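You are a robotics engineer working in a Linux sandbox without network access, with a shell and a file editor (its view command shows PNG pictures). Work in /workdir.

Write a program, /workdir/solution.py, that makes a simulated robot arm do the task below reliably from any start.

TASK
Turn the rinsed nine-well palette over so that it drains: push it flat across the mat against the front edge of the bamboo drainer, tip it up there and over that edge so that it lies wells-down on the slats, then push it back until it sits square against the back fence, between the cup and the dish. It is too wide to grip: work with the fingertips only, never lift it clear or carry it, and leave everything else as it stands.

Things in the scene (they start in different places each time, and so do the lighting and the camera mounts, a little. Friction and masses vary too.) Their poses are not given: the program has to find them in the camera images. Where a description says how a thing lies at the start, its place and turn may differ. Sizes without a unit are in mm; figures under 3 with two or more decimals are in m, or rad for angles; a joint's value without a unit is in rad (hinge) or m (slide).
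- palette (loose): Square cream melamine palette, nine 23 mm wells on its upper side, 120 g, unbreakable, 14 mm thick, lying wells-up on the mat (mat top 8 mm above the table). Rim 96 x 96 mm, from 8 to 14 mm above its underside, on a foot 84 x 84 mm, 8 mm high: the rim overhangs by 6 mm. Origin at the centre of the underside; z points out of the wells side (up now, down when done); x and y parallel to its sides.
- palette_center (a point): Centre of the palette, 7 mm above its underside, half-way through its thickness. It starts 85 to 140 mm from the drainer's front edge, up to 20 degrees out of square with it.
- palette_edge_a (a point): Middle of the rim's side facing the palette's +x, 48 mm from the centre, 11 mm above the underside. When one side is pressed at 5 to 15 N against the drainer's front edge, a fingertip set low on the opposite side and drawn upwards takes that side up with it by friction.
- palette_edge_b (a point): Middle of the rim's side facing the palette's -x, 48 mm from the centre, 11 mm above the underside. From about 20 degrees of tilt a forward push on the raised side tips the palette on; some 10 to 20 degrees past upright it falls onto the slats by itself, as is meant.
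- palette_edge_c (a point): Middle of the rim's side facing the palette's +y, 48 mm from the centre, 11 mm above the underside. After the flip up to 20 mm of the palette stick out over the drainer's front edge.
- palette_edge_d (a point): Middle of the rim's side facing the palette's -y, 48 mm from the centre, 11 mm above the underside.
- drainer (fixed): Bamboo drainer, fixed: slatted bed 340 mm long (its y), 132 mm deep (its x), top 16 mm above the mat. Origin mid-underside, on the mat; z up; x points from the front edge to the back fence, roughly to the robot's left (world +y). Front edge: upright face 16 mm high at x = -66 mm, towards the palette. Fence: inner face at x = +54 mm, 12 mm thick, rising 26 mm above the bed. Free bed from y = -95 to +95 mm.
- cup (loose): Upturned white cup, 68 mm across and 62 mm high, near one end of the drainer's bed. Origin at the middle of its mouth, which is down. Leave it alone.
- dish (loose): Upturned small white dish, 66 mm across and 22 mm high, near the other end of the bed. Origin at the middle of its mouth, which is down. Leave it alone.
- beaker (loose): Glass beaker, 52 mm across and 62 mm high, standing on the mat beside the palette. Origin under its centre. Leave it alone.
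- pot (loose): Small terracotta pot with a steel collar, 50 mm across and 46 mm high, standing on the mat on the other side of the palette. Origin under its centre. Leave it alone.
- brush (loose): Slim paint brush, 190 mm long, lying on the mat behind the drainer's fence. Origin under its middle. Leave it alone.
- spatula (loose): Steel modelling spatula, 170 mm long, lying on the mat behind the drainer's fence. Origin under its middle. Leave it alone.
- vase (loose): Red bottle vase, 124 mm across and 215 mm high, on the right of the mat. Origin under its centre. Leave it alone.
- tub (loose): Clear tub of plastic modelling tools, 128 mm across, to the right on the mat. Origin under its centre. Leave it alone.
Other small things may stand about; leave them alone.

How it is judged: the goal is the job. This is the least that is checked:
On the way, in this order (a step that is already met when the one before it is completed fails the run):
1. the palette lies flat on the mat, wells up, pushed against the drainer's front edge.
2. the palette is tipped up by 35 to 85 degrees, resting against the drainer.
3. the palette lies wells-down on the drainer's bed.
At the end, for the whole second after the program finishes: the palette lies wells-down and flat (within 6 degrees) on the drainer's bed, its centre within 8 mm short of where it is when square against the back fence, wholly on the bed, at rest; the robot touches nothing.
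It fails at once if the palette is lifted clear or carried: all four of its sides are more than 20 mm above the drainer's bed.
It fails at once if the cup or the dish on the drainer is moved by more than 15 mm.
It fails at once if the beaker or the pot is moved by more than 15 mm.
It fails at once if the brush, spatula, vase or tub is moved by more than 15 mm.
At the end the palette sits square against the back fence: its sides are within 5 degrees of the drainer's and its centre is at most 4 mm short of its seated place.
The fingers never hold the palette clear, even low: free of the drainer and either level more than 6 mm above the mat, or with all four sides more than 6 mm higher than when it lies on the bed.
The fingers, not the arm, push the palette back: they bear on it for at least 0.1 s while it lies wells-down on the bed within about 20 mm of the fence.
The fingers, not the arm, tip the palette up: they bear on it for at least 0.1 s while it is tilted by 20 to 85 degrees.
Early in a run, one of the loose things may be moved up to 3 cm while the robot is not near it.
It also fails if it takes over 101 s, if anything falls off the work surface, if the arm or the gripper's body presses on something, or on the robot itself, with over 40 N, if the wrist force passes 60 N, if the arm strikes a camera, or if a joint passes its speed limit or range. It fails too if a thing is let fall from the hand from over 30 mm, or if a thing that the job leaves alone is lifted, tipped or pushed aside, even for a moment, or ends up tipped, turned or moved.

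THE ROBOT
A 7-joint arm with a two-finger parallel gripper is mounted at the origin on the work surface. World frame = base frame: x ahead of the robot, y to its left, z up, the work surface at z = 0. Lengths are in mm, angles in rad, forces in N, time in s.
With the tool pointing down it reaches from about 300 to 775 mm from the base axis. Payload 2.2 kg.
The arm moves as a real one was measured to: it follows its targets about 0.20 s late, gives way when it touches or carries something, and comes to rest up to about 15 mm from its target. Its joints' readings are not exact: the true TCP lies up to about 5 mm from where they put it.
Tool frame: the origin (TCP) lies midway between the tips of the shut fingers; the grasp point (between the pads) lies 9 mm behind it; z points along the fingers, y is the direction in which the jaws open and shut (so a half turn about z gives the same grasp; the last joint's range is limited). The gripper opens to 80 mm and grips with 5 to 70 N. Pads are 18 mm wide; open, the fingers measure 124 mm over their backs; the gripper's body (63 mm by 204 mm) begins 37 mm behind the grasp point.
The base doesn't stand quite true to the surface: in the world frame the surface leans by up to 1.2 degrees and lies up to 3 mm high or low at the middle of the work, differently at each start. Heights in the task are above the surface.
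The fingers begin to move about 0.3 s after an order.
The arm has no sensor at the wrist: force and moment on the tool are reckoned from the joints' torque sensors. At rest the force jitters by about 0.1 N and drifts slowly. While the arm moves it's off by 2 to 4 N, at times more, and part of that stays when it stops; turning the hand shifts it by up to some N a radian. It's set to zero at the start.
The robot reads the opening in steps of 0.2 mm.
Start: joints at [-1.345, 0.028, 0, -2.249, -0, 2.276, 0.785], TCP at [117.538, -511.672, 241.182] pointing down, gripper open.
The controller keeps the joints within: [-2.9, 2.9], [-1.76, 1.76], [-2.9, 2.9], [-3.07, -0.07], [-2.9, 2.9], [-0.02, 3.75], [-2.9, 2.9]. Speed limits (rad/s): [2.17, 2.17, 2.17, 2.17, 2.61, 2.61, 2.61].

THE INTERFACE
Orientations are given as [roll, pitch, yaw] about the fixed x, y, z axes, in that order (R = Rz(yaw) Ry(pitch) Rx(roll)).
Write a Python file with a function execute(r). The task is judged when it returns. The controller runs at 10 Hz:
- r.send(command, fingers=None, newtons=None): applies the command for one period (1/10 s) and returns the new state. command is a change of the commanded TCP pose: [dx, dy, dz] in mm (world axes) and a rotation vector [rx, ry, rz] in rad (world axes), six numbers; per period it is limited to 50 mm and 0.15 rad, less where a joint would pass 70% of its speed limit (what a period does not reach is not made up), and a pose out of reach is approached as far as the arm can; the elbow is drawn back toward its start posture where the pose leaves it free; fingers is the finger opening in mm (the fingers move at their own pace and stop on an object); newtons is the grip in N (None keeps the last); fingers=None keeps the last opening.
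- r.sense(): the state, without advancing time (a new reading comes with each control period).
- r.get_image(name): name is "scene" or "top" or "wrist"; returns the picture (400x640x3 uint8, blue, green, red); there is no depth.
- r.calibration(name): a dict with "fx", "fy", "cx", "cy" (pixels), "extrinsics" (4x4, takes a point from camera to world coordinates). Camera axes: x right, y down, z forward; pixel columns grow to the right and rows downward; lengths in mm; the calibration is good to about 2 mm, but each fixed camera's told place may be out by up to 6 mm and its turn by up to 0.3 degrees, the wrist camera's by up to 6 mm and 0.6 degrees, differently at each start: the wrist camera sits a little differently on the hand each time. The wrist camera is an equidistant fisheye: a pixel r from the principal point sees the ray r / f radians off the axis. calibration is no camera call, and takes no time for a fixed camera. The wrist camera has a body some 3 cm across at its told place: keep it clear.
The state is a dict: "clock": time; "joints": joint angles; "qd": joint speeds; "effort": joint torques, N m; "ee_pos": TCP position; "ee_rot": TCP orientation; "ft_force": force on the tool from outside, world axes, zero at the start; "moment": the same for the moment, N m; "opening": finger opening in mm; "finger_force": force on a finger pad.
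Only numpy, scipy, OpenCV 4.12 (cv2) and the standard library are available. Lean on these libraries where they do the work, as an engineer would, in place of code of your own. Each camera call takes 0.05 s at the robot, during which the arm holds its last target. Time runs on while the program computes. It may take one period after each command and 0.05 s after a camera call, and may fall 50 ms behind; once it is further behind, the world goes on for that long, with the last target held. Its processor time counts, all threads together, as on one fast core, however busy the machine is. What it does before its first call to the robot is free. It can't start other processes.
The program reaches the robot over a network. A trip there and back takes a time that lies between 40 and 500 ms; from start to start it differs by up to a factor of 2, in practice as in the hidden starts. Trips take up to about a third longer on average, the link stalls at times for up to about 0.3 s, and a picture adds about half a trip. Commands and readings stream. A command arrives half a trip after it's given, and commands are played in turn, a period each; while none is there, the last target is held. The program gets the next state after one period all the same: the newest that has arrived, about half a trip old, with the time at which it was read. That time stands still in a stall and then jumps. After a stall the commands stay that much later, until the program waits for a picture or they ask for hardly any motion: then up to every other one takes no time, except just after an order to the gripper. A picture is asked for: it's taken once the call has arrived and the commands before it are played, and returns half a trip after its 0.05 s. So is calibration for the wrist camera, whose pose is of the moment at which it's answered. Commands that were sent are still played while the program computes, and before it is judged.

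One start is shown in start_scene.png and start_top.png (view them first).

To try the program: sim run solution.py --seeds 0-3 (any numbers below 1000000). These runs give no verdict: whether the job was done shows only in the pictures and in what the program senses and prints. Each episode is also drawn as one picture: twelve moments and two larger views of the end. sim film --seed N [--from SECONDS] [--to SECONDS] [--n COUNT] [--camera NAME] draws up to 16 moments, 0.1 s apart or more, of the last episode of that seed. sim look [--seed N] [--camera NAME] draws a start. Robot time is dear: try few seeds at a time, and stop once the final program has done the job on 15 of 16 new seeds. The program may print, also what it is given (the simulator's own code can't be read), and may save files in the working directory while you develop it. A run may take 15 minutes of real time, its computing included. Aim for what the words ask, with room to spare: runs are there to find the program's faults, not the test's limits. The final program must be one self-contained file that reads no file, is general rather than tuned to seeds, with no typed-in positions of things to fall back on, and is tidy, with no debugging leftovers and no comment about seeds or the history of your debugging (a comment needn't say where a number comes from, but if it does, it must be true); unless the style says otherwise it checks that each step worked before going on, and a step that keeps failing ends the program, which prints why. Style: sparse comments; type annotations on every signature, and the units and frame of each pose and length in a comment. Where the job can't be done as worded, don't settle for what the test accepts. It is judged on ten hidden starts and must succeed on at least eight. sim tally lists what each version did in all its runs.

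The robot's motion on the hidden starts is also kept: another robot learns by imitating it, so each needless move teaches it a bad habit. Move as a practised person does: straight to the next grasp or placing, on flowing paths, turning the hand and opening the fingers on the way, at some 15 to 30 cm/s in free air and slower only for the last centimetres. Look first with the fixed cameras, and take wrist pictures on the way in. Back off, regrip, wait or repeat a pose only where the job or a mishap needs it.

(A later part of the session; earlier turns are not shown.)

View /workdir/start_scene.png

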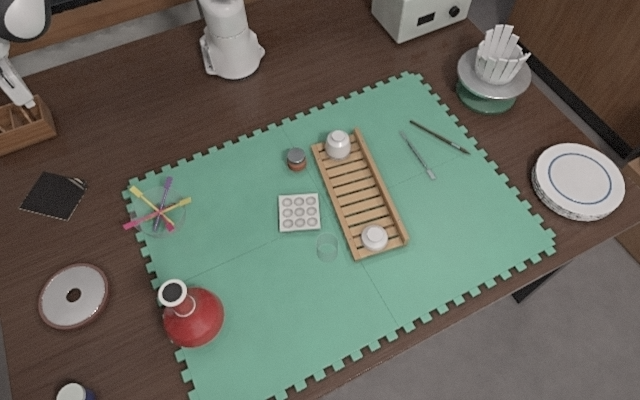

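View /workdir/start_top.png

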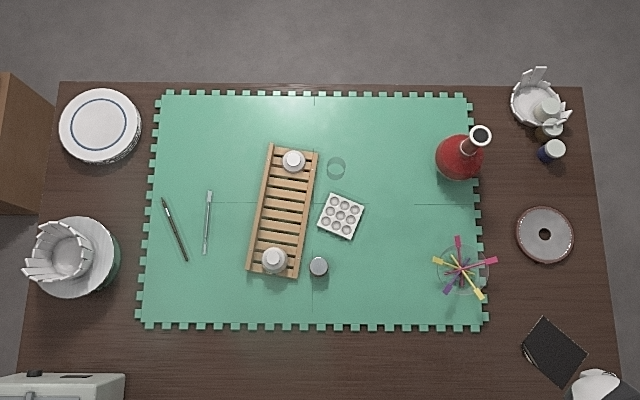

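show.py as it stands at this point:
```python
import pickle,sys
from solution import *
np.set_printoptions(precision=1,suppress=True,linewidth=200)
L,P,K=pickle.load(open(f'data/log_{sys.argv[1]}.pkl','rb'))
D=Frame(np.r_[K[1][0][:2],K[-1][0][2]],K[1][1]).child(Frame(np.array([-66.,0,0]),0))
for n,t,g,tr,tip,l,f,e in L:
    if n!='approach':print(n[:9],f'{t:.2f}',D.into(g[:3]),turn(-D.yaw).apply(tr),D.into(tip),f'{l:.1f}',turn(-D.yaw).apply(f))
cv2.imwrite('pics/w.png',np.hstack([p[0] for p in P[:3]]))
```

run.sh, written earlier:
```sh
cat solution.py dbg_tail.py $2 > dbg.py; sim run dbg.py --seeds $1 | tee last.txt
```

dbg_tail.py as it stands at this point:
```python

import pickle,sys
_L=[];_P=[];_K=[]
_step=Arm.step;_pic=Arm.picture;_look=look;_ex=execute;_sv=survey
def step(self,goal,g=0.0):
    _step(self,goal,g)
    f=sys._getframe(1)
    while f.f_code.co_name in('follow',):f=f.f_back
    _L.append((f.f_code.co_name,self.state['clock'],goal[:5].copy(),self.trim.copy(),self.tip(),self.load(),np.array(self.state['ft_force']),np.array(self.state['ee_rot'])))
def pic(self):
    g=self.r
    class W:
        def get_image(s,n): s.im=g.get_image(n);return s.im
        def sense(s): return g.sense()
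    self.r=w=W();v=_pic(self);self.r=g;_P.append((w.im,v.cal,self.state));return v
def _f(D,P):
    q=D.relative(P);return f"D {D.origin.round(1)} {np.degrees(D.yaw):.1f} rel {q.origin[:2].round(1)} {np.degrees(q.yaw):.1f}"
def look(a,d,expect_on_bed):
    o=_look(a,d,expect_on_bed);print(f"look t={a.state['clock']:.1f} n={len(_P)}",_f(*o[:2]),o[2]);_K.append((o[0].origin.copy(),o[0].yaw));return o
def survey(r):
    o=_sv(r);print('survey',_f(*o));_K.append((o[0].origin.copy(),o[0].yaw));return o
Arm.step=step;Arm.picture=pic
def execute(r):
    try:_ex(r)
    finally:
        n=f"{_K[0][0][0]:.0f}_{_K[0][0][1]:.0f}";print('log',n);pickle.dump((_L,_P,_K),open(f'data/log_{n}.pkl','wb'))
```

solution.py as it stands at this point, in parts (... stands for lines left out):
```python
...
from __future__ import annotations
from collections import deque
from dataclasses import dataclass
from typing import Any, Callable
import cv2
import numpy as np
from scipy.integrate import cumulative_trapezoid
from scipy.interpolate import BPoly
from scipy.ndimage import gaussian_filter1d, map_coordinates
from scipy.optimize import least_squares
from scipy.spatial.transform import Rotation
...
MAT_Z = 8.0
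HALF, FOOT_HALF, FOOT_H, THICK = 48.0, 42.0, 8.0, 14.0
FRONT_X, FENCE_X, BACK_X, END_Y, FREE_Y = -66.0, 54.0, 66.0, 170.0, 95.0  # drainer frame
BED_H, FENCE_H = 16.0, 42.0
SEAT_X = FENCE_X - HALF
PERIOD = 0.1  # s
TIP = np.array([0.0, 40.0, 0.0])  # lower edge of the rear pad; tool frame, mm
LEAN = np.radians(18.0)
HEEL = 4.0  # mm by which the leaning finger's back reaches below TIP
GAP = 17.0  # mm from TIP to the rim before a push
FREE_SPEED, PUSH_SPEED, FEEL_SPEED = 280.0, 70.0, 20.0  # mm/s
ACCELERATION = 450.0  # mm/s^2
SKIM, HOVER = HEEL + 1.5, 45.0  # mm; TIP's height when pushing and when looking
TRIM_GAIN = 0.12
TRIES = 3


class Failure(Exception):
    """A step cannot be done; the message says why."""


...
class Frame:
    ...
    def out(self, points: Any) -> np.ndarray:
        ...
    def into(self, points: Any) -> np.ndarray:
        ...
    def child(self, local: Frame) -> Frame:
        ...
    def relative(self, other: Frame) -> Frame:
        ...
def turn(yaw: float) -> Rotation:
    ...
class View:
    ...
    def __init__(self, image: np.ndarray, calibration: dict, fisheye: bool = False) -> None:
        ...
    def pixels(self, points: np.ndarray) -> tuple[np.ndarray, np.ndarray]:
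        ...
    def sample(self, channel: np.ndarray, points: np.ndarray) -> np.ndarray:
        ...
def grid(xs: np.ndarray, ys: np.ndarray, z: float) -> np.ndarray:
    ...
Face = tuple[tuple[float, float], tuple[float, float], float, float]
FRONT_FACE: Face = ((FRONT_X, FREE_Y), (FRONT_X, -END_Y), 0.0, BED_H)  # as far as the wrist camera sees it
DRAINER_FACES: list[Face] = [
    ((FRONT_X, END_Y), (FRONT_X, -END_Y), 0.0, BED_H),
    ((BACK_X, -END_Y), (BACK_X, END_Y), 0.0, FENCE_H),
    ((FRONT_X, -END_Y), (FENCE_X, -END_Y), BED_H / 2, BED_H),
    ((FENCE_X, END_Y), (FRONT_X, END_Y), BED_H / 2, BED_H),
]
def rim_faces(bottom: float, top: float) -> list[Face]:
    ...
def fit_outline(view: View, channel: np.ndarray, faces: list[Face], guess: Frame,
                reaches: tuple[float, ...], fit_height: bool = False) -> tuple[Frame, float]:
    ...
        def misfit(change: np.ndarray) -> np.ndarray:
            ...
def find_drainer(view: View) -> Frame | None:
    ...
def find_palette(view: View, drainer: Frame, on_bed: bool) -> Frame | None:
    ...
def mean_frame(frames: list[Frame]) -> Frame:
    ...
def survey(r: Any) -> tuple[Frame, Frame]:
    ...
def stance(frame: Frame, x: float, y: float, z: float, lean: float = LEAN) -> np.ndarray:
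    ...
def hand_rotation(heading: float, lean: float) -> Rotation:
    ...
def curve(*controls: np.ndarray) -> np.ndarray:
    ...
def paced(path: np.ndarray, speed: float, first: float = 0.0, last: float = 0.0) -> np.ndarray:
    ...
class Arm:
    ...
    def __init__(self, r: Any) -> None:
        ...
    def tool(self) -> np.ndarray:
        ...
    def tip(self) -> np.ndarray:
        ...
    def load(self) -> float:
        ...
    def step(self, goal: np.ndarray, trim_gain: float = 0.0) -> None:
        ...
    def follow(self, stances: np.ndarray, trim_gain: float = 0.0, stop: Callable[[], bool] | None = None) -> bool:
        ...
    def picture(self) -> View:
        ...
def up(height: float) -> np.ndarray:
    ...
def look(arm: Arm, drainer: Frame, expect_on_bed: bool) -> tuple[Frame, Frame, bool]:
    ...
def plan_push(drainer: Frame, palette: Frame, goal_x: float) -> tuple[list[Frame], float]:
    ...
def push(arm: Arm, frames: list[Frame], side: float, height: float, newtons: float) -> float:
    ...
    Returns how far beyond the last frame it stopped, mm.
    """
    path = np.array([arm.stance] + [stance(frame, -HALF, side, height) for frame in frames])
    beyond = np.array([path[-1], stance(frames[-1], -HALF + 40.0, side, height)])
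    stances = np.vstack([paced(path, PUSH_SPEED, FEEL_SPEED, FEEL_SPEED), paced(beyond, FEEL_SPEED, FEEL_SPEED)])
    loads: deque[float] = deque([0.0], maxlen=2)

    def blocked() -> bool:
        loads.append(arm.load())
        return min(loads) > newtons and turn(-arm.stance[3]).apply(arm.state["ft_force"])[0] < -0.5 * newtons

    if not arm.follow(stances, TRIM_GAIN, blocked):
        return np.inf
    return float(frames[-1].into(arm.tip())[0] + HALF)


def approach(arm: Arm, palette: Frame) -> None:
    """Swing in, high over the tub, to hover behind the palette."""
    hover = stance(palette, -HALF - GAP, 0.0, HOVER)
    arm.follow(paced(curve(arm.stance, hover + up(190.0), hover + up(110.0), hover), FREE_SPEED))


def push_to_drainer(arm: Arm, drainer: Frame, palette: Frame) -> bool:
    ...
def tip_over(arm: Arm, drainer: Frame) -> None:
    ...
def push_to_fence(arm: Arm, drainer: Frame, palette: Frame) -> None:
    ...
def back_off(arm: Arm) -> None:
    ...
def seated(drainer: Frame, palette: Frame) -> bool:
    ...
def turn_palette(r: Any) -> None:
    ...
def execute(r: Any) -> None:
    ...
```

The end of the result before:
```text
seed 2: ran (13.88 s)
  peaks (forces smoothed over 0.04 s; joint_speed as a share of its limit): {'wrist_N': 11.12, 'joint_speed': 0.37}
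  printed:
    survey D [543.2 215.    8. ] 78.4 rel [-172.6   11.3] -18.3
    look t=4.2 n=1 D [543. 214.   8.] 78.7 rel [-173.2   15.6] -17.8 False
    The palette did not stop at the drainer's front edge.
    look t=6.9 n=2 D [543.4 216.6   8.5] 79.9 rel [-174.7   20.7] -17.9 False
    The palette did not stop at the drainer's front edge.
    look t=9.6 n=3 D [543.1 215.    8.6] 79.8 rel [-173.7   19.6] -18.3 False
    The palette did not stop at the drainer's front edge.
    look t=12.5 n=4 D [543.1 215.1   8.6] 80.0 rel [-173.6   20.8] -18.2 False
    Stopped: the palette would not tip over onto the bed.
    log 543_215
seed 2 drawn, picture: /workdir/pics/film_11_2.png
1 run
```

```bash
cd /workdir; python3 show.py 543_215 | head -50
```

```text
push_to_d 4.32 [-167.5   33.3   42.8] [ 0.5 -1.1 -0. ] [-170.5   40.8   44.4] 0.0 [ 0.3 -0.8  0.7]
push_to_d 4.43 [-168.2   34.2   37.9] [ 0.9 -2.  -0. ] [-169.7   39.6   43.6] 0.0 [ 0.9 -1.6  1.5]
push_to_d 4.53 [-168.8   35.1   29.5] [ 1.2 -2.8 -0.1] [-169.3   38.8   44.1] 0.0 [ 1.1 -1.1  1.9]
push_to_d 4.63 [-169.1   35.4   19.6] [ 1.4 -3.5 -0.3] [-169.1   38.4   43.9] 0.0 [ 1.1 -1.5  2.1]
push_to_d 4.73 [-169.1   35.5   12.8] [ 1.6 -4.1 -0.4] [-168.9   38.5   41.6] 0.0 [ 1.  -2.   2.3]
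push_to_d 4.83 [-169.1   35.5    9.4] [ 1.7 -4.6 -0.5] [-168.8   39.1   36.1] 0.0 [ 0.7 -1.5  1.4]
push_to_d 4.93 [-169.1   35.5    7.5] [ 1.8 -5.2 -0.6] [-168.8   39.8   28.2] 0.0 [-0.  -0.1  0.8]
push_to_d 5.03 [-169.1   35.5    5.6] [ 1.8 -5.7 -0.6] [-169.    40.    20.6] 0.0 [ 1.  -0.5 -0.7]
push_to_d 5.13 [-169.1   35.5    3.7] [ 1.8 -6.3 -0.6] [-169.1   39.4   13.5] 0.0 [-0.3 -0.1 -0.1]
push_to_d 5.21 [-169.1   35.5    1.8] [ 1.8 -6.8 -0.6] [-168.9   38.6   10.2] 0.0 [-0.6  0.4  0.8]
push_to_d 5.33 [-169.1   35.5   -0.1] [ 1.7 -7.1 -0.6] [-168.5   37.2    7. ] 0.0 [-0.3  0.4  0.7]
push_to_d 5.43 [-169.1   35.5   -2. ] [ 1.7 -7.4 -0.6] [-168.1   36.3    5.4] 0.0 [0.3 1.1 1.5]
push_to_d 5.51 [-169.1   35.5   -3.9] [ 1.5 -7.4 -0.6] [-167.9   35.8    4.4] 0.0 [-0.2  1.3  1.2]
push_to_d 5.63 [-169.1   35.5   -5.8] [ 1.4 -7.5 -0.6] [-167.8   35.5    3.9] 5.3 [-0.9  5.5  6.6]
push 5.71 [-165.1   34.2    5.4] [ 1.2 -7.5 -0.6] [-167.8   35.5    3.9] 6.6 [-1.1  5.1  8.2]
push 5.82 [-158.6   32.1    5.4] [ 1.1 -7.5 -0.6] [-167.9   35.5    3.8] 9.1 [-1.4  6.8 10.7]
back_off 5.92 [-160.5   32.7    5.3] [ 1.1 -7.5 -0.6] [-167.8   35.4    3.9] 6.6 [-1.4  6.2  8.4]
back_off 6.02 [-166.4   34.7    5. ] [ 1.1 -7.5 -0.6] [-167.6   35.2    4. ] 4.1 [-1.9  4.2  5.3]
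back_off 6.13 [-176.    38.     5.7] [ 1.1 -7.5 -0.6] [-165.1   32.7    5.3] 0.0 [0.  0.4 0.8]
back_off 6.23 [-184.3   40.7   16.3] [ 1.1 -7.5 -0.6] [-163.2   31.3    6. ] 0.0 [ 0.3 -0.8  0.8]
back_off 6.33 [-186.7   41.5   30.4] [ 1.1 -7.5 -0.6] [-164.1   31.1    6. ] 0.0 [ 0.3 -1.2 -0. ]
back_off 6.42 [-187.9   41.9   40.6] [ 1.1 -7.5 -0.6] [-168.1   30.4    6.3] 0.0 [ 0.9 -0.2  0. ]
back_off 6.53 [-188.6   42.1   46.8] [ 1.1 -7.5 -0.6] [-176.   29.    8.] 0.0 [-0.7 -0.1 -0.4]
back_off 6.62 [-188.8   42.2   48.8] [ 1.1 -7.5 -0.6] [-181.6   27.6   13.1] 0.0 [ 0.   0.8 -0.7]
push_to_d 6.97 [-187.5   41.8   47.9] [ 0.9 -5.5 -0.7] [-185.5   25.9   40.3] 0.0 [ 0.4 -0.   0.5]
push_to_d 7.09 [-183.6   40.5   44.9] [ 0.6 -3.6 -0.8] [-185.8   27.6   42.3] 0.0 [-0.5  0.3  0.3]
push_to_d 7.18 [-177.5   38.6   39.4] [ 0.3 -1.9 -0.8] [-186.    28.8   41.9] 0.0 [-0.1  0.8  0.9]
push_to_d 7.29 [-171.3   36.6   29.9] [ 0.6 -0.5 -0.5] [-185.4   30.7   41.1] 0.0 [-0.6  1.1  0.8]
push_to_d 7.39 [-169.    35.9   20.1] [ 1.1  0.6 -0.3] [-183.7   32.5   40.4] 0.0 [0.7 0.5 0.1]
push_to_d 7.47 [-168.7   35.8   13.3] [ 1.6  1.4 -0.1] [-181.5   33.8   39.8] 0.0 [0.1 0.8 0.3]
push_to_d 7.58 [-168.7   35.8    9.9] [ 1.9  2.1 -0. ] [-176.3   36.3   36. ] 0.0 [-0.3  0.3  1.1]
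push_to_d 7.67 [-168.7   35.8    8. ] [1.9 2.3 0. ] [-172.5   38.6   30.1] 0.0 [-0.6 -0.5 -0.6]
push_to_d 7.78 [-168.7   35.8    6.1] [2.  2.1 0.1] [-169.9   41.8   21.6] 0.0 [ 0.7  0.9 -0.4]
push_to_d 7.88 [-168.7   35.8    4.2] [2.1 1.4 0.2] [-169.2   44.3   15.3] 0.0 [-0.3  0.1 -0.5]
push_to_d 7.98 [-168.7   35.8    2.3] [2.1 0.4 0.2] [-169.    45.6   10.4] 0.0 [-0.9 -0.4  0.5]
push_to_d 8.09 [-168.7   35.8    0.4] [ 2.1 -0.8  0.2] [-168.7   45.3    7.9] 0.0 [ 0.1 -0.2  1.4]
push_to_d 8.19 [-168.7   35.8   -1.5] [ 2.1 -1.9  0.2] [-168.3   44.3    6.5] 0.0 [-0.  -0.2  0.6]
push_to_d 8.28 [-168.7   35.8   -3.4] [ 2.1 -2.9  0.2] [-167.9   43.2    5.3] 0.0 [-0.3  0.3  0.7]
push_to_d 8.38 [-168.7   35.8   -5.3] [ 2.  -3.8  0.2] [-167.4   42.2    4. ] 5.9 [-1.2  3.5  6. ]
push 8.49 [-165.    34.7    5.5] [ 1.8 -4.6  0.2] [-167.5   42.1    3.9] 6.2 [-1.2  4.3  6.7]
push 8.59 [-158.9   32.9    5.5] [ 1.7 -5.4  0.2] [-167.5   42.     3.9] 8.6 [-1.3  5.7  8.6]
back_off 8.68 [-160.7   33.9    5.4] [ 1.7 -5.4  0.2] [-167.4   41.9    4. ] 4.7 [-1.9  3.3  5.1]
back_off 8.78 [-166.2   37.     5.1] [ 1.7 -5.4  0.2] [-166.4   39.3    5.1] 0.0 [-1.  -0.5 -1. ]
back_off 8.88 [-175.3   42.1    5.6] [ 1.7 -5.4  0.2] [-164.4   35.     6.8] 0.0 [ 0.2 -1.2  0.1]
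back_off 8.97 [-183.8   46.6   15.6] [ 1.7 -5.4  0.2] [-163.2   33.3    7.4] 0.0 [ 0.5 -1.7 -0.4]
back_off 9.09 [-186.5   47.7   30.1] [ 1.7 -5.4  0.2] [-163.8   33.5    6.9] 0.0 [ 1.  -0.9 -0.2]
back_off 9.18 [-187.7   48.1   40.5] [ 1.7 -5.4  0.2] [-166.9   34.5    6.7] 0.0 [-0.2 -0.6 -0.6]
back_off 9.28 [-188.3   48.3   46.8] [ 1.7 -5.4  0.2] [-172.9   35.7    7.6] 0.0 [-0.6 -0.8 -1.4]
back_off 9.38 [-188.6   48.3   48.9] [ 1.7 -5.4  0.2] [-178.9   35.6   12.9] 0.0 [ 0.1  1.5 -0.6]
push_to_d 9.76 [-187.3   47.5   48. ] [ 1.3 -3.6  0.1] [-184.1   34.7   42.2] 0.0 [0.4 0.1 0.7]
```

```bash
cd /workdir; python3 - <<'E'
s=open('solution.py').read()
a=s.index("    def blocked()");b=s.index("def approach(")
s=s[:a]+'''    def overrun() -> float:
        return float(frames[-1].into(arm.tip())[0] + HALF)

    def blocked() -> bool:
        loads.append(arm.load())
        return min(loads) > (newtons if overrun() > -STOP_TOLERANCE else 20.0)

    return overrun() if arm.follow(stances, TRIM_GAIN, blocked) else np.inf


'''+s[b:]
s=s.replace("> 14.0:","> STOP_TOLERANCE:").replace("TRIM_GAIN = 0.12\n","STOP_TOLERANCE = 14.0  # mm between where a push is seen to end and where it is felt to\nTRIM_GAIN = 0.12\n")
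open('solution.py','w').write(s)
s=open('dbg_tail.py').read().replace("np.array(self.state['ee_rot'])))","self.state))");open('dbg_tail.py','w').write(s)
E
bash run.sh 2; python3 show.py 543_215 | head -150
```

```text
seed 2: ran (16.83 s)
  peaks (forces smoothed over 0.04 s; joint_speed as a share of its limit): {'wrist_N': 18.3, 'joint_speed': 0.45}
  printed:
    survey D [543.2 215.    8. ] 78.4 rel [-172.6   11.3] -18.3
    look t=4.2 n=1 D [543. 214.   8.] 78.7 rel [-173.2   15.6] -17.8 False
    look t=11.8 n=2 D [543.5 216.2   8.5] 78.1 rel [-49.4   5.1] 1.4 True
    look t=15.5 n=3 D [542.4 211.2   8.5] 78.6 rel [16.5 11.2] -0.0 True
    The palette lies wells-down against the fence.
    log 543_215
seed 2 drawn, picture: /workdir/pics/film_12_2.png
1 run
push_to_d 4.32 [-167.5   33.3   42.9] [ 0.5 -1.1 -0. ] [-170.5   40.8   44.5] 0.0 [ 0.3 -0.8  0.7]
push_to_d 4.43 [-168.2   34.2   38. ] [ 0.9 -2.  -0. ] [-169.7   39.6   43.7] 0.0 [ 0.9 -1.6  1.5]
push_to_d 4.53 [-168.8   35.1   29.6] [ 1.2 -2.8 -0.1] [-169.3   38.8   44.2] 0.0 [ 1.1 -1.1  1.9]
push_to_d 4.63 [-169.1   35.4   19.7] [ 1.4 -3.5 -0.3] [-169.1   38.4   44. ] 0.0 [ 1.1 -1.5  2.1]
push_to_d 4.73 [-169.1   35.5   12.9] [ 1.6 -4.1 -0.4] [-168.9   38.5   41.7] 0.0 [ 1.  -2.   2.3]
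push_to_d 4.83 [-169.1   35.5    9.5] [ 1.7 -4.6 -0.5] [-168.8   39.1   36.2] 0.0 [ 0.7 -1.5  1.4]
push_to_d 4.93 [-169.1   35.5    7.6] [ 1.8 -5.2 -0.6] [-168.8   39.8   28.3] 0.0 [-0.  -0.1  0.8]
push_to_d 5.03 [-169.1   35.5    5.7] [ 1.8 -5.7 -0.6] [-169.    40.    20.7] 0.0 [ 1.  -0.5 -0.7]
push_to_d 5.13 [-169.1   35.5    3.8] [ 1.8 -6.3 -0.6] [-169.1   39.4   13.6] 0.0 [-0.3 -0.1 -0.1]
push_to_d 5.21 [-169.1   35.5    1.9] [ 1.8 -6.8 -0.6] [-168.9   38.6   10.3] 0.0 [-0.6  0.4  0.8]
push_to_d 5.33 [-169.1   35.5    0. ] [ 1.7 -7.1 -0.6] [-168.5   37.2    7.1] 0.0 [-0.3  0.4  0.7]
push_to_d 5.43 [-169.1   35.5   -1.9] [ 1.7 -7.4 -0.6] [-168.1   36.3    5.5] 0.0 [0.3 1.1 1.5]
push_to_d 5.51 [-169.1   35.5   -3.8] [ 1.5 -7.4 -0.6] [-167.9   35.8    4.5] 0.0 [-0.2  1.3  1.2]
push_to_d 5.63 [-169.1   35.5   -5.7] [ 1.4 -7.5 -0.6] [-167.8   35.5    4. ] 5.3 [-0.9  5.5  6.6]
push 5.71 [-165.1   34.2    5.5] [ 1.2 -7.5 -0.6] [-167.8   35.5    4. ] 6.6 [-1.1  5.1  8.2]
push 5.82 [-158.6   32.1    5.5] [ 1.1 -7.5 -0.6] [-167.9   35.5    3.9] 9.1 [-1.4  6.8 10.7]
push 5.92 [-152.2   29.6    5.5] [ 0.9 -7.5 -0.6] [-167.8   35.4    4. ] 6.6 [-1.4  6.2  8.4]
push 6.02 [-147.2   24.8    5.5] [ 1.2 -7.6 -0.7] [-167.6   35.2    4.1] 4.1 [-1.9  4.2  5.3]
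push 6.13 [-142.1   20.2    5.5] [ 1.3 -7.7 -0.8] [-164.6   32.2    5.4] 0.0 [-0.6  0.7  0.7]
push 6.23 [-136.7   15.8    5.5] [ 1.4 -7.5 -0.8] [-158.8   28.1    6.8] 0.0 [-0.6 -1.1  0.5]
push 6.33 [-131.1   11.7    5.5] [ 1.5 -7.1 -1. ] [-151.5   23.4    7.7] 0.6 [-1.7 -1.7 -0.5]
push 6.42 [-125.3    7.9    5.5] [ 1.9 -6.7 -1.2] [-145.1   19.7    7.7] 0.7 [-0.7  0.4  0.2]
push 6.53 [-119.3    4.4    5.5] [ 2.1 -6.5 -1.5] [-139.    15.4    7.6] 0.7 [-1.8  0.4  0.6]
push 6.62 [-113.2    1.3    5.5] [ 2.2 -6.4 -1.7] [-134.2   11.8    7.5] 0.8 [-0.9  1.2  0.5]
push 6.72 [-106.8   -1.4    5.5] [ 2.3 -6.2 -2. ] [-128.7    8.2    7.4] 0.8 [-0.4 -0.2 -0.6]
push 6.83 [-100.2   -3.3    5.5] [ 2.5 -6.  -2.2] [-122.6    4.9    7.3] 0.7 [-1.2 -0.3  1.2]
push 6.92 [-96.   -3.5   5.5] [ 2.5 -5.9 -2.4] [-116.1    2.     7.2] 0.7 [-0.8  0.3  0.1]
push 7.02 [-94.1  -3.5   5.5] [ 2.6 -5.8 -2.6] [-110.    -0.4    6.9] 0.7 [-2.   0.3  1.3]
push 7.12 [-92.1  -3.5   5.5] [ 2.6 -5.8 -2.8] [-102.9   -2.8    6.6] 0.7 [-0.8  0.6  0.7]
push 7.22 [-90.2  -3.5   5.5] [ 2.6 -5.7 -2.9] [-98.   -4.    6.1] 0.7 [-0.4  1.6  1.1]
push 7.33 [-88.3  -3.5   5.5] [ 2.6 -5.7 -3. ] [-95.   -4.7   5.7] 3.0 [-2.3  2.7  2.9]
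push 7.42 [-86.4  -3.5   5.5] [ 2.6 -5.5 -3. ] [-94.6  -4.8   5.7] 3.3 [-2.2  2.6  2.5]
push 7.53 [-84.4  -3.5   5.5] [ 2.6 -5.4 -3. ] [-94.6  -4.8   5.7] 4.0 [-3.   3.   3.7]
push 7.63 [-82.5  -3.5   5.5] [ 2.6 -5.2 -3.1] [-94.5  -4.8   5.6] 5.2 [-4.2  3.7  4.3]
push 7.72 [-80.6  -3.5   5.5] [ 2.6 -5.  -3.1] [-94.4  -4.8   5.6] 6.3 [-5.3  3.8  5.1]
tip_over 7.83 [-80.4  -3.5   7.3] [ 2.6 -5.  -3.1] [-94.3  -4.8   5.5] 7.1 [-6.2  4.1  5.8]
tip_over 7.93 [-80.3  -3.5  12.2] [ 2.6 -5.  -3.1] [-94.2  -4.8   5.5] 8.1 [-7.4  4.2  6.2]
tip_over 8.03 [-80.1  -3.5  17.8] [ 2.6 -5.  -3.1] [-94.2  -4.8   5.5] 8.5 [-7.7  4.1  6.4]
tip_over 8.13 [-79.4  -3.5  23.4] [ 2.6 -5.  -3.1] [-94.2  -4.9   5.5] 8.6 [-7.8  4.4  5.4]
tip_over 8.22 [-78.2  -3.5  28.9] [ 2.6 -5.  -3.1] [-94.1  -4.9   5.7] 8.2 [-7.8  3.5  1.9]
tip_over 8.33 [-76.1  -3.5  34. ] [ 2.6 -5.  -3.1] [-93.8  -4.4   6. ] 8.0 [-8.   3.3 -1.1]
tip_over 8.43 [-73.4  -3.5  38.9] [ 2.6 -5.  -3.1] [-93.8  -4.3   7.1] 8.4 [-8.4  1.9 -1.3]
tip_over 8.53 [-70.4  -3.5  43.5] [ 2.6 -5.  -3.1] [-93.9  -4.5  10. ] 9.6 [-10.1   3.2  -1.6]
tip_over 8.62 [-67.   -3.5  48. ] [ 2.6 -5.  -3.1] [-94.   -4.9  14.2] 10.7 [-12.1   4.5  -0.8]
tip_over 8.72 [-63.4  -3.5  52.3] [ 2.6 -5.  -3.1] [-93.9  -5.5  19.1] 11.9 [-13.    4.9  -1. ]
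tip_over 8.82 [-59.5  -3.5  56.4] [ 2.6 -5.  -3.1] [-93.5  -6.1  23.8] 13.0 [-15.2   4.5   0.4]
tip_over 8.93 [-55.4  -3.5  60.3] [ 2.6 -5.  -3.1] [-92.8  -6.6  29.5] 13.8 [-15.5   4.9   1.3]
tip_over 9.03 [-51.   -3.5  64.3] [ 2.6 -5.  -3.1] [-91.5  -6.8  35.2] 14.7 [-16.8   7.2   2.3]
tip_over 9.13 [-46.8  -3.5  68.9] [ 2.6 -5.  -3.1] [-88.3  -7.4  40.9] 2.7 [-6.7  1.6 -0.2]
tip_over 9.22 [-41.4  -3.5  71.6] [ 2.6 -5.  -3.1] [-82.3  -9.3  47.5] 10.0 [-11.5   2.4   1.3]
tip_over 9.32 [-36.2  -3.5  74.9] [ 2.6 -5.  -3.1] [-77.8  -9.8  55. ] 13.0 [-12.7   3.4   6.1]
tip_over 9.43 [-30.9  -3.5  78.2] [ 2.6 -5.  -3.1] [-72.3 -10.1  61.8] 14.6 [-12.9   3.3   8.9]
tip_over 9.53 [-25.3  -3.5  81.4] [ 2.6 -5.  -3.1] [-64.6 -10.5  69.1] 14.9 [-12.9   4.1  10.8]
tip_over 9.62 [-19.4  -3.5  84.2] [ 2.6 -5.  -3.1] [-57.9 -10.4  74.6] 14.9 [-10.   4.  12.]
tip_over 9.73 [-13.2  -3.5  86.6] [ 2.6 -5.  -3.1] [-47.2 -10.3  81.8] 13.4 [-7.5  2.6 11.2]
tip_over 9.83 [-6.7 -3.5 88.3] [ 2.6 -5.  -3.1] [-36.5 -10.1  86.9] 11.5 [-4.1  2.2 10.4]
tip_over 9.92 [-0.1 -3.5 89.7] [ 2.6 -5.  -3.1] [-27.4  -9.8  90.2] 5.6 [-2.8 -0.5  3.8]
tip_over 10.03 [ 6.7 -3.5 89.7] [ 2.6 -5.  -3.1] [-16.4  -9.3  92.6] 3.9 [-0.2 -1.5  4.8]
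tip_over 10.11 [13.4 -3.5 88.9] [ 2.6 -5.  -3.1] [-10.7  -9.3  93.3] 4.1 [-1.4 -2.5  2.9]
tip_over 10.22 [20.  -3.5 87.6] [ 2.6 -5.  -3.1] [-3.6 -9.  94. ] 3.2 [-1.3 -2.2  3.1]
tip_over 10.33 [25.7 -3.5 85.8] [ 2.6 -5.  -3.1] [ 3.4 -8.4 94. ] 2.8 [-0.2 -2.1  2.4]
tip_over 10.43 [27.6 -3.5 85.1] [ 2.6 -5.  -3.1] [ 9.9 -7.6 93.3] 2.2 [-0.5 -1.9  2.1]
tip_over 10.53 [27.6 -3.5 86.9] [ 2.6 -5.  -3.1] [17.8 -5.9 91.1] 0.0 [-0.7  0.2  0.7]
tip_over 10.63 [26.6 -3.5 92.5] [ 2.6 -5.  -3.1] [24.6 -3.1 86.8] 0.0 [ 0.5 -0.5 -0.9]
tip_over 10.73 [ 22.6  -3.5 100.8] [ 2.6 -5.  -3.1] [28.9 -1.8 83. ] 0.0 [ 1.4 -0.5 -0.6]
tip_over 10.82 [ 12.7  -3.5 109.3] [ 2.6 -5.  -3.1] [30.  -2.1 81.4] 0.0 [ 0.1 -0.7 -0.6]
tip_over 10.93 [ -3.7  -3.5 112.4] [ 2.6 -5.  -3.1] [29.4 -3.9 82.4] 0.0 [-0.9 -0.5 -0.8]
tip_over 11.03 [-21.2  -3.5 104.3] [ 2.6 -5.  -3.1] [28.3 -6.7 85.1] 0.0 [-0.5 -0.2 -0.5]
tip_over 11.13 [-30.4  -3.5  90.4] [ 2.6 -5.  -3.1] [ 24.1 -11.2  91.1] 0.0 [ 2.3  0.1 -0.1]
tip_over 11.23 [-34.   -3.5  77.8] [ 2.6 -5.  -3.1] [ 14.9 -14.6  96.5] 0.0 [1.8 0.6 1. ]
tip_over 11.32 [-35.1  -3.5  68.5] [ 2.6 -5.  -3.1] [ -0.1 -16.2  97.5] 0.0 [-0.8 -0.2  1.3]
tip_over 11.43 [-35.4  -3.5  62.9] [ 2.6 -5.  -3.1] [-20.7 -17.4  91.2] 0.0 [-1.  -0.   0.5]
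tip_over 11.53 [-35.4  -3.5  61. ] [ 2.6 -5.  -3.1] [-34.8 -15.4  81.5] 0.0 [-1.2 -0.3 -0.5]
push_to_f 11.92 [-36.1  -2.9  59.1] [ 2.7 -4.5 -2.7] [-34.7  -6.9  57.6] 0.0 [ 0.1 -0.7  1. ]
push_to_f 12.00 [-38.2  -1.3  53.3] [ 2.6 -4.1 -2.3] [-34.5  -6.8  57.3] 0.0 [-0.  -1.1  1.3]
push_to_f 12.12 [-41.4   1.2  43.5] [ 2.4 -3.6 -2.1] [-34.5  -7.   57.3] 0.0 [-0.1 -1.1  0.8]
push_to_f 12.20 [-43.7   3.6  31.7] [ 2.2 -3.2 -1.9] [-34.6  -7.1  57.1] 0.0 [ 0.  -1.2  1.2]
push_to_f 12.31 [-41.5   4.6  24.1] [ 2.  -2.6 -1.7] [-35.5  -6.2  54.3] 0.0 [ 0.2 -1.8  1.1]
push_to_f 12.42 [-37.6   4.7  23. ] [ 1.8 -2.2 -1.5] [-38.1  -3.4  46.9] 0.0 [-0.5 -0.8  0.8]
push 12.52 [-33.4   4.8  23. ] [ 1.6 -1.7 -1.4] [-40.8  -0.2  36.9] 0.0 [-0.4 -1.3 -0.4]
push 12.61 [-26.5   5.   23. ] [ 1.4 -1.4 -1.2] [-41.5   2.3  28.3] 0.0 [-1.1 -0.1 -1. ]
push 12.71 [-19.6   5.4  23. ] [ 1.2 -1.2 -1.3] [-39.8   4.6  22.3] 0.0 [-1.   0.3  0.8]
push 12.80 [-12.6   5.8  23. ] [ 1.3 -1.2 -1.1] [-36.8   6.2  20.4] 0.0 [-0.5  0.4 -0.3]
push 12.90 [-5.7  6.1 23. ] [ 1.3 -1.4 -0.8] [-32.8   7.1  20.7] 0.0 [-0.8  0.4 -0. ]
push 13.00 [ 1.2  6.4 23. ] [ 1.3 -1.7 -0.5] [-27.7   7.7  21.7] 0.5 [-1.3 -0.1 -0.4]
push 13.11 [ 8.2  6.6 23. ] [ 1.3 -2.  -0.4] [-20.9   8.7  22.7] 0.5 [-1.6 -0.5 -0.1]
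push 13.21 [15.1  6.8 23. ] [ 1.4 -2.4 -0.3] [-13.4   9.6  23.5] 0.5 [-1.2  0.8 -0.4]
push 13.32 [22.1  6.9 23. ] [ 1.4 -2.8 -0.4] [-5.  10.5 24. ] 0.5 [-0.3  0.   0.1]
push 13.42 [26.3  6.9 23. ] [ 1.4 -3.4 -0.5] [ 2.6 11.  24.4] 0.5 [-2.2  0.3 -0.3]
push 13.52 [28.2  6.9 23. ] [ 1.4 -3.9 -0.7] [ 9.9 11.3 24.6] 0.5 [-1.1  1.2  0.1]
push 13.62 [30.1  6.8 23. ] [ 1.4 -4.5 -0.9] [16.6 11.3 24.6] 0.6 [ 0.1 -0.5 -0.6]
push 13.71 [32.   6.8 23. ] [ 1.4 -5.  -1.1] [21.5 10.9 24.6] 5.3 [-3.6 -1.1 -0.3]
push 13.81 [34.   6.8 23. ] [ 1.4 -5.5 -1.3] [21.9  9.3 24.5] 2.1 [-1.9 -0.6  0.1]
push 13.91 [35.9  6.8 23. ] [ 1.4 -5.8 -1.4] [22.5  8.1 24.6] 2.9 [-2.9 -1.   0. ]
push 14.01 [37.8  6.8 23. ] [ 1.4 -5.9 -1.6] [23.1  6.9 24.6] 3.6 [-3.7 -0.2 -0. ]
push 14.11 [39.7  6.7 23. ] [ 1.4 -5.9 -1.8] [23.6  5.7 24.6] 4.3 [-3.9 -0.7  0.7]
push 14.21 [41.7  6.7 23. ] [ 1.8 -5.8 -2. ] [24.   4.7 24.6] 5.0 [-4.5 -0.9  1.1]
push 14.31 [43.6  6.7 23. ] [ 2.3 -5.5 -2.2] [24.4  3.9 24.6] 5.8 [-4.9 -0.8  1.3]
back_off 14.42 [41.7  6.6 23.1] [ 2.3 -5.5 -2.2] [24.7  3.3 24.6] 6.8 [-6. -1.  2.]
back_off 14.52 [36.2  6.2 23.4] [ 2.3 -5.5 -2.2] [24.9  2.8 24.6] 7.9 [-7.2 -0.8  2.3]
back_off 14.60 [27.   5.5 24. ] [ 2.3 -5.5 -2.2] [25.   2.7 24.6] 8.0 [-7.  -0.4  2.9]
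back_off 14.72 [14.6  4.6 27.3] [ 2.3 -5.5 -2.2] [24.9  2.6 24.6] 6.6 [-5.7 -0.3  2.7]
back_off 14.81 [ 6.6  4.2 40.3] [ 2.3 -5.5 -2.2] [24.7  2.5 24.6] 3.9 [-2.9  0.1  1.8]
back_off 14.92 [ 4.3  4.1 53.1] [ 2.3 -5.5 -2.2] [23.9  2.1 24.5] 0.0 [ 1.2  0.1 -0.5]
back_off 15.02 [ 3.2  4.1 62.3] [ 2.3 -5.5 -2.2] [21.   0.3 24.8] 0.0 [ 1.2  1.  -0.5]
back_off 15.12 [ 2.6  4.1 67.8] [ 2.3 -5.5 -2.2] [16.1 -3.8 27.6] 0.0 [ 0.4  1.8 -1.1]
back_off 15.21 [ 2.4  4.1 69.6] [ 2.3 -5.5 -2.2] [12.1 -7.3 34.1] 0.0 [ 0.1  0.8 -0.9]
```

View /workdir/pics/film_12_2.png

```bash
cd /workdir; python3 show.py 543_215 >/dev/null; sim film --seed 2 --from 7.5 --to 15 --n 16 --camera wrist
```

View /workdir/pics/w.png

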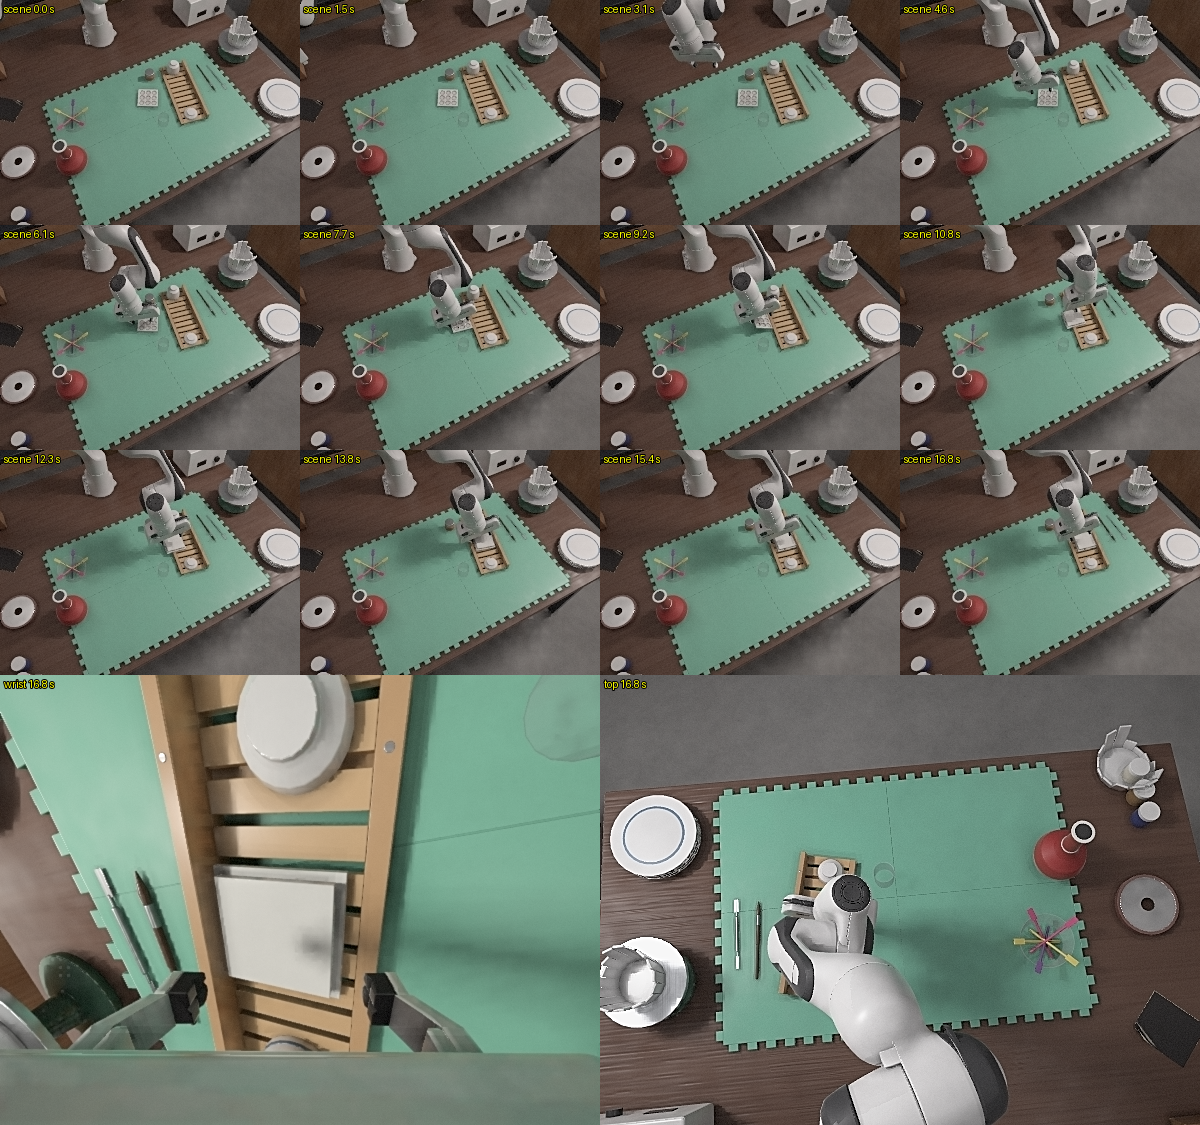

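```text
picture: /workdir/pics/part_0_2.png
```

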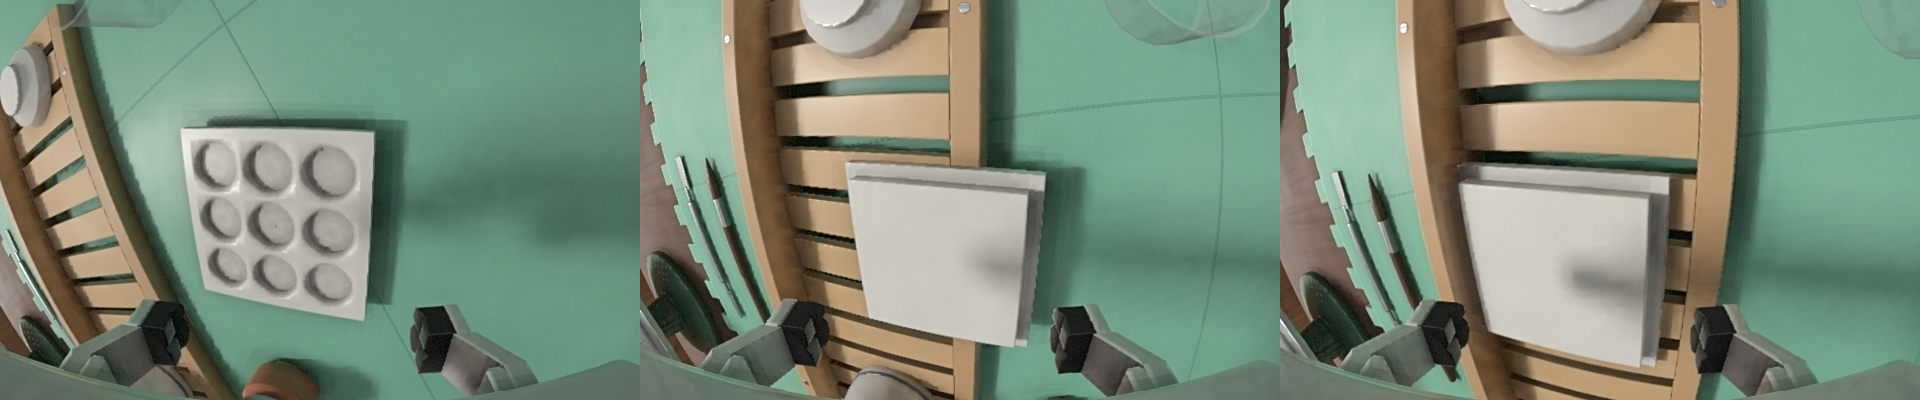

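View /workdir/pics/part_0_2.png

```bash
cd /workdir; cat > ov.py <<'E'
import pickle,sys
from solution import *
np.set_printoptions(precision=1,suppress=True,linewidth=200)
rows=[]
for n in sys.argv[1:]:
    L,P,K=pickle.load(open(f'data/log_{n}.pkl','rb'));o=[]
    for i,(im,c,s) in enumerate(P[:3]):
        v=View(im,c,True);D=Frame(*K[0]);p=find_palette(v,D,i>0)
        d,sh=fit_outline(v,v.wood,[FRONT_FACE],Frame(np.r_[D.origin[:2],p.origin[2]],D.yaw),(18.,5.))
        print(n,i,p.origin,d.origin,round(np.degrees(d.yaw-D.yaw),1),round(sh,2),d.relative(p).origin,round(np.degrees(p.yaw-d.yaw),1),d.into(v.pose[:3,3]))
        im=im.copy()
        for F,faces in((p,rim_faces(*((16,22) if i else (8,14)))),(d,[FRONT_FACE])):
            for a,b,z0,z1 in faces:
                for q in np.linspace(a,b,25):
                    rr,cc=v.pixels(F.out([*q,z1]));cv2.circle(im,(int(round(cc)),int(round(rr))),1,(0,0,255),-1)
        o.append(np.vstack([im,cv2.cvtColor((v.white*255).astype('uint8'),8)]))
    rows.append(np.hstack(o))
cv2.imwrite('pics/w.png',np.vstack(rows))
E
python3 ov.py 543_215
```

View /workdir/pics/w.png

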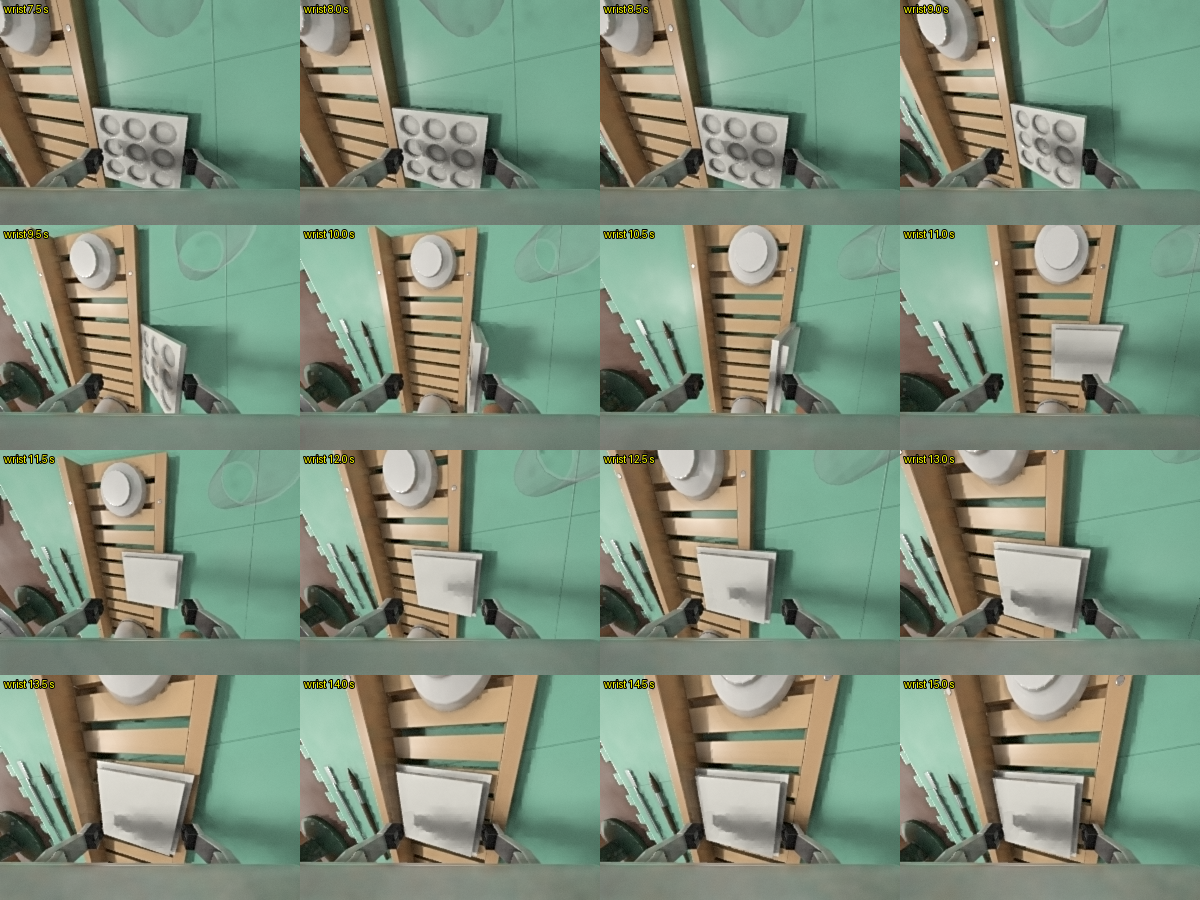

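```text
543_215 0 [493.8  47.2   2.5] [543.  214.    2.5] 0.3 1.0 [-173.2   15.6    0. ] -17.8 [-259.9  -31.6  151.6]
543_215 1 [528.4 168.9   5.9] [543.4 216.    5.9] -0.2 0.38 [-49.1   5.1   0. ] 1.3 [-101.4  -85.7  159.4]
543_215 2 [534.7 229.5  13.1] [542.4 211.1  13.1] 0.2 0.74 [16.5 11.1  0. ] 0.0 [-56.1 -85.1 151.6]
```

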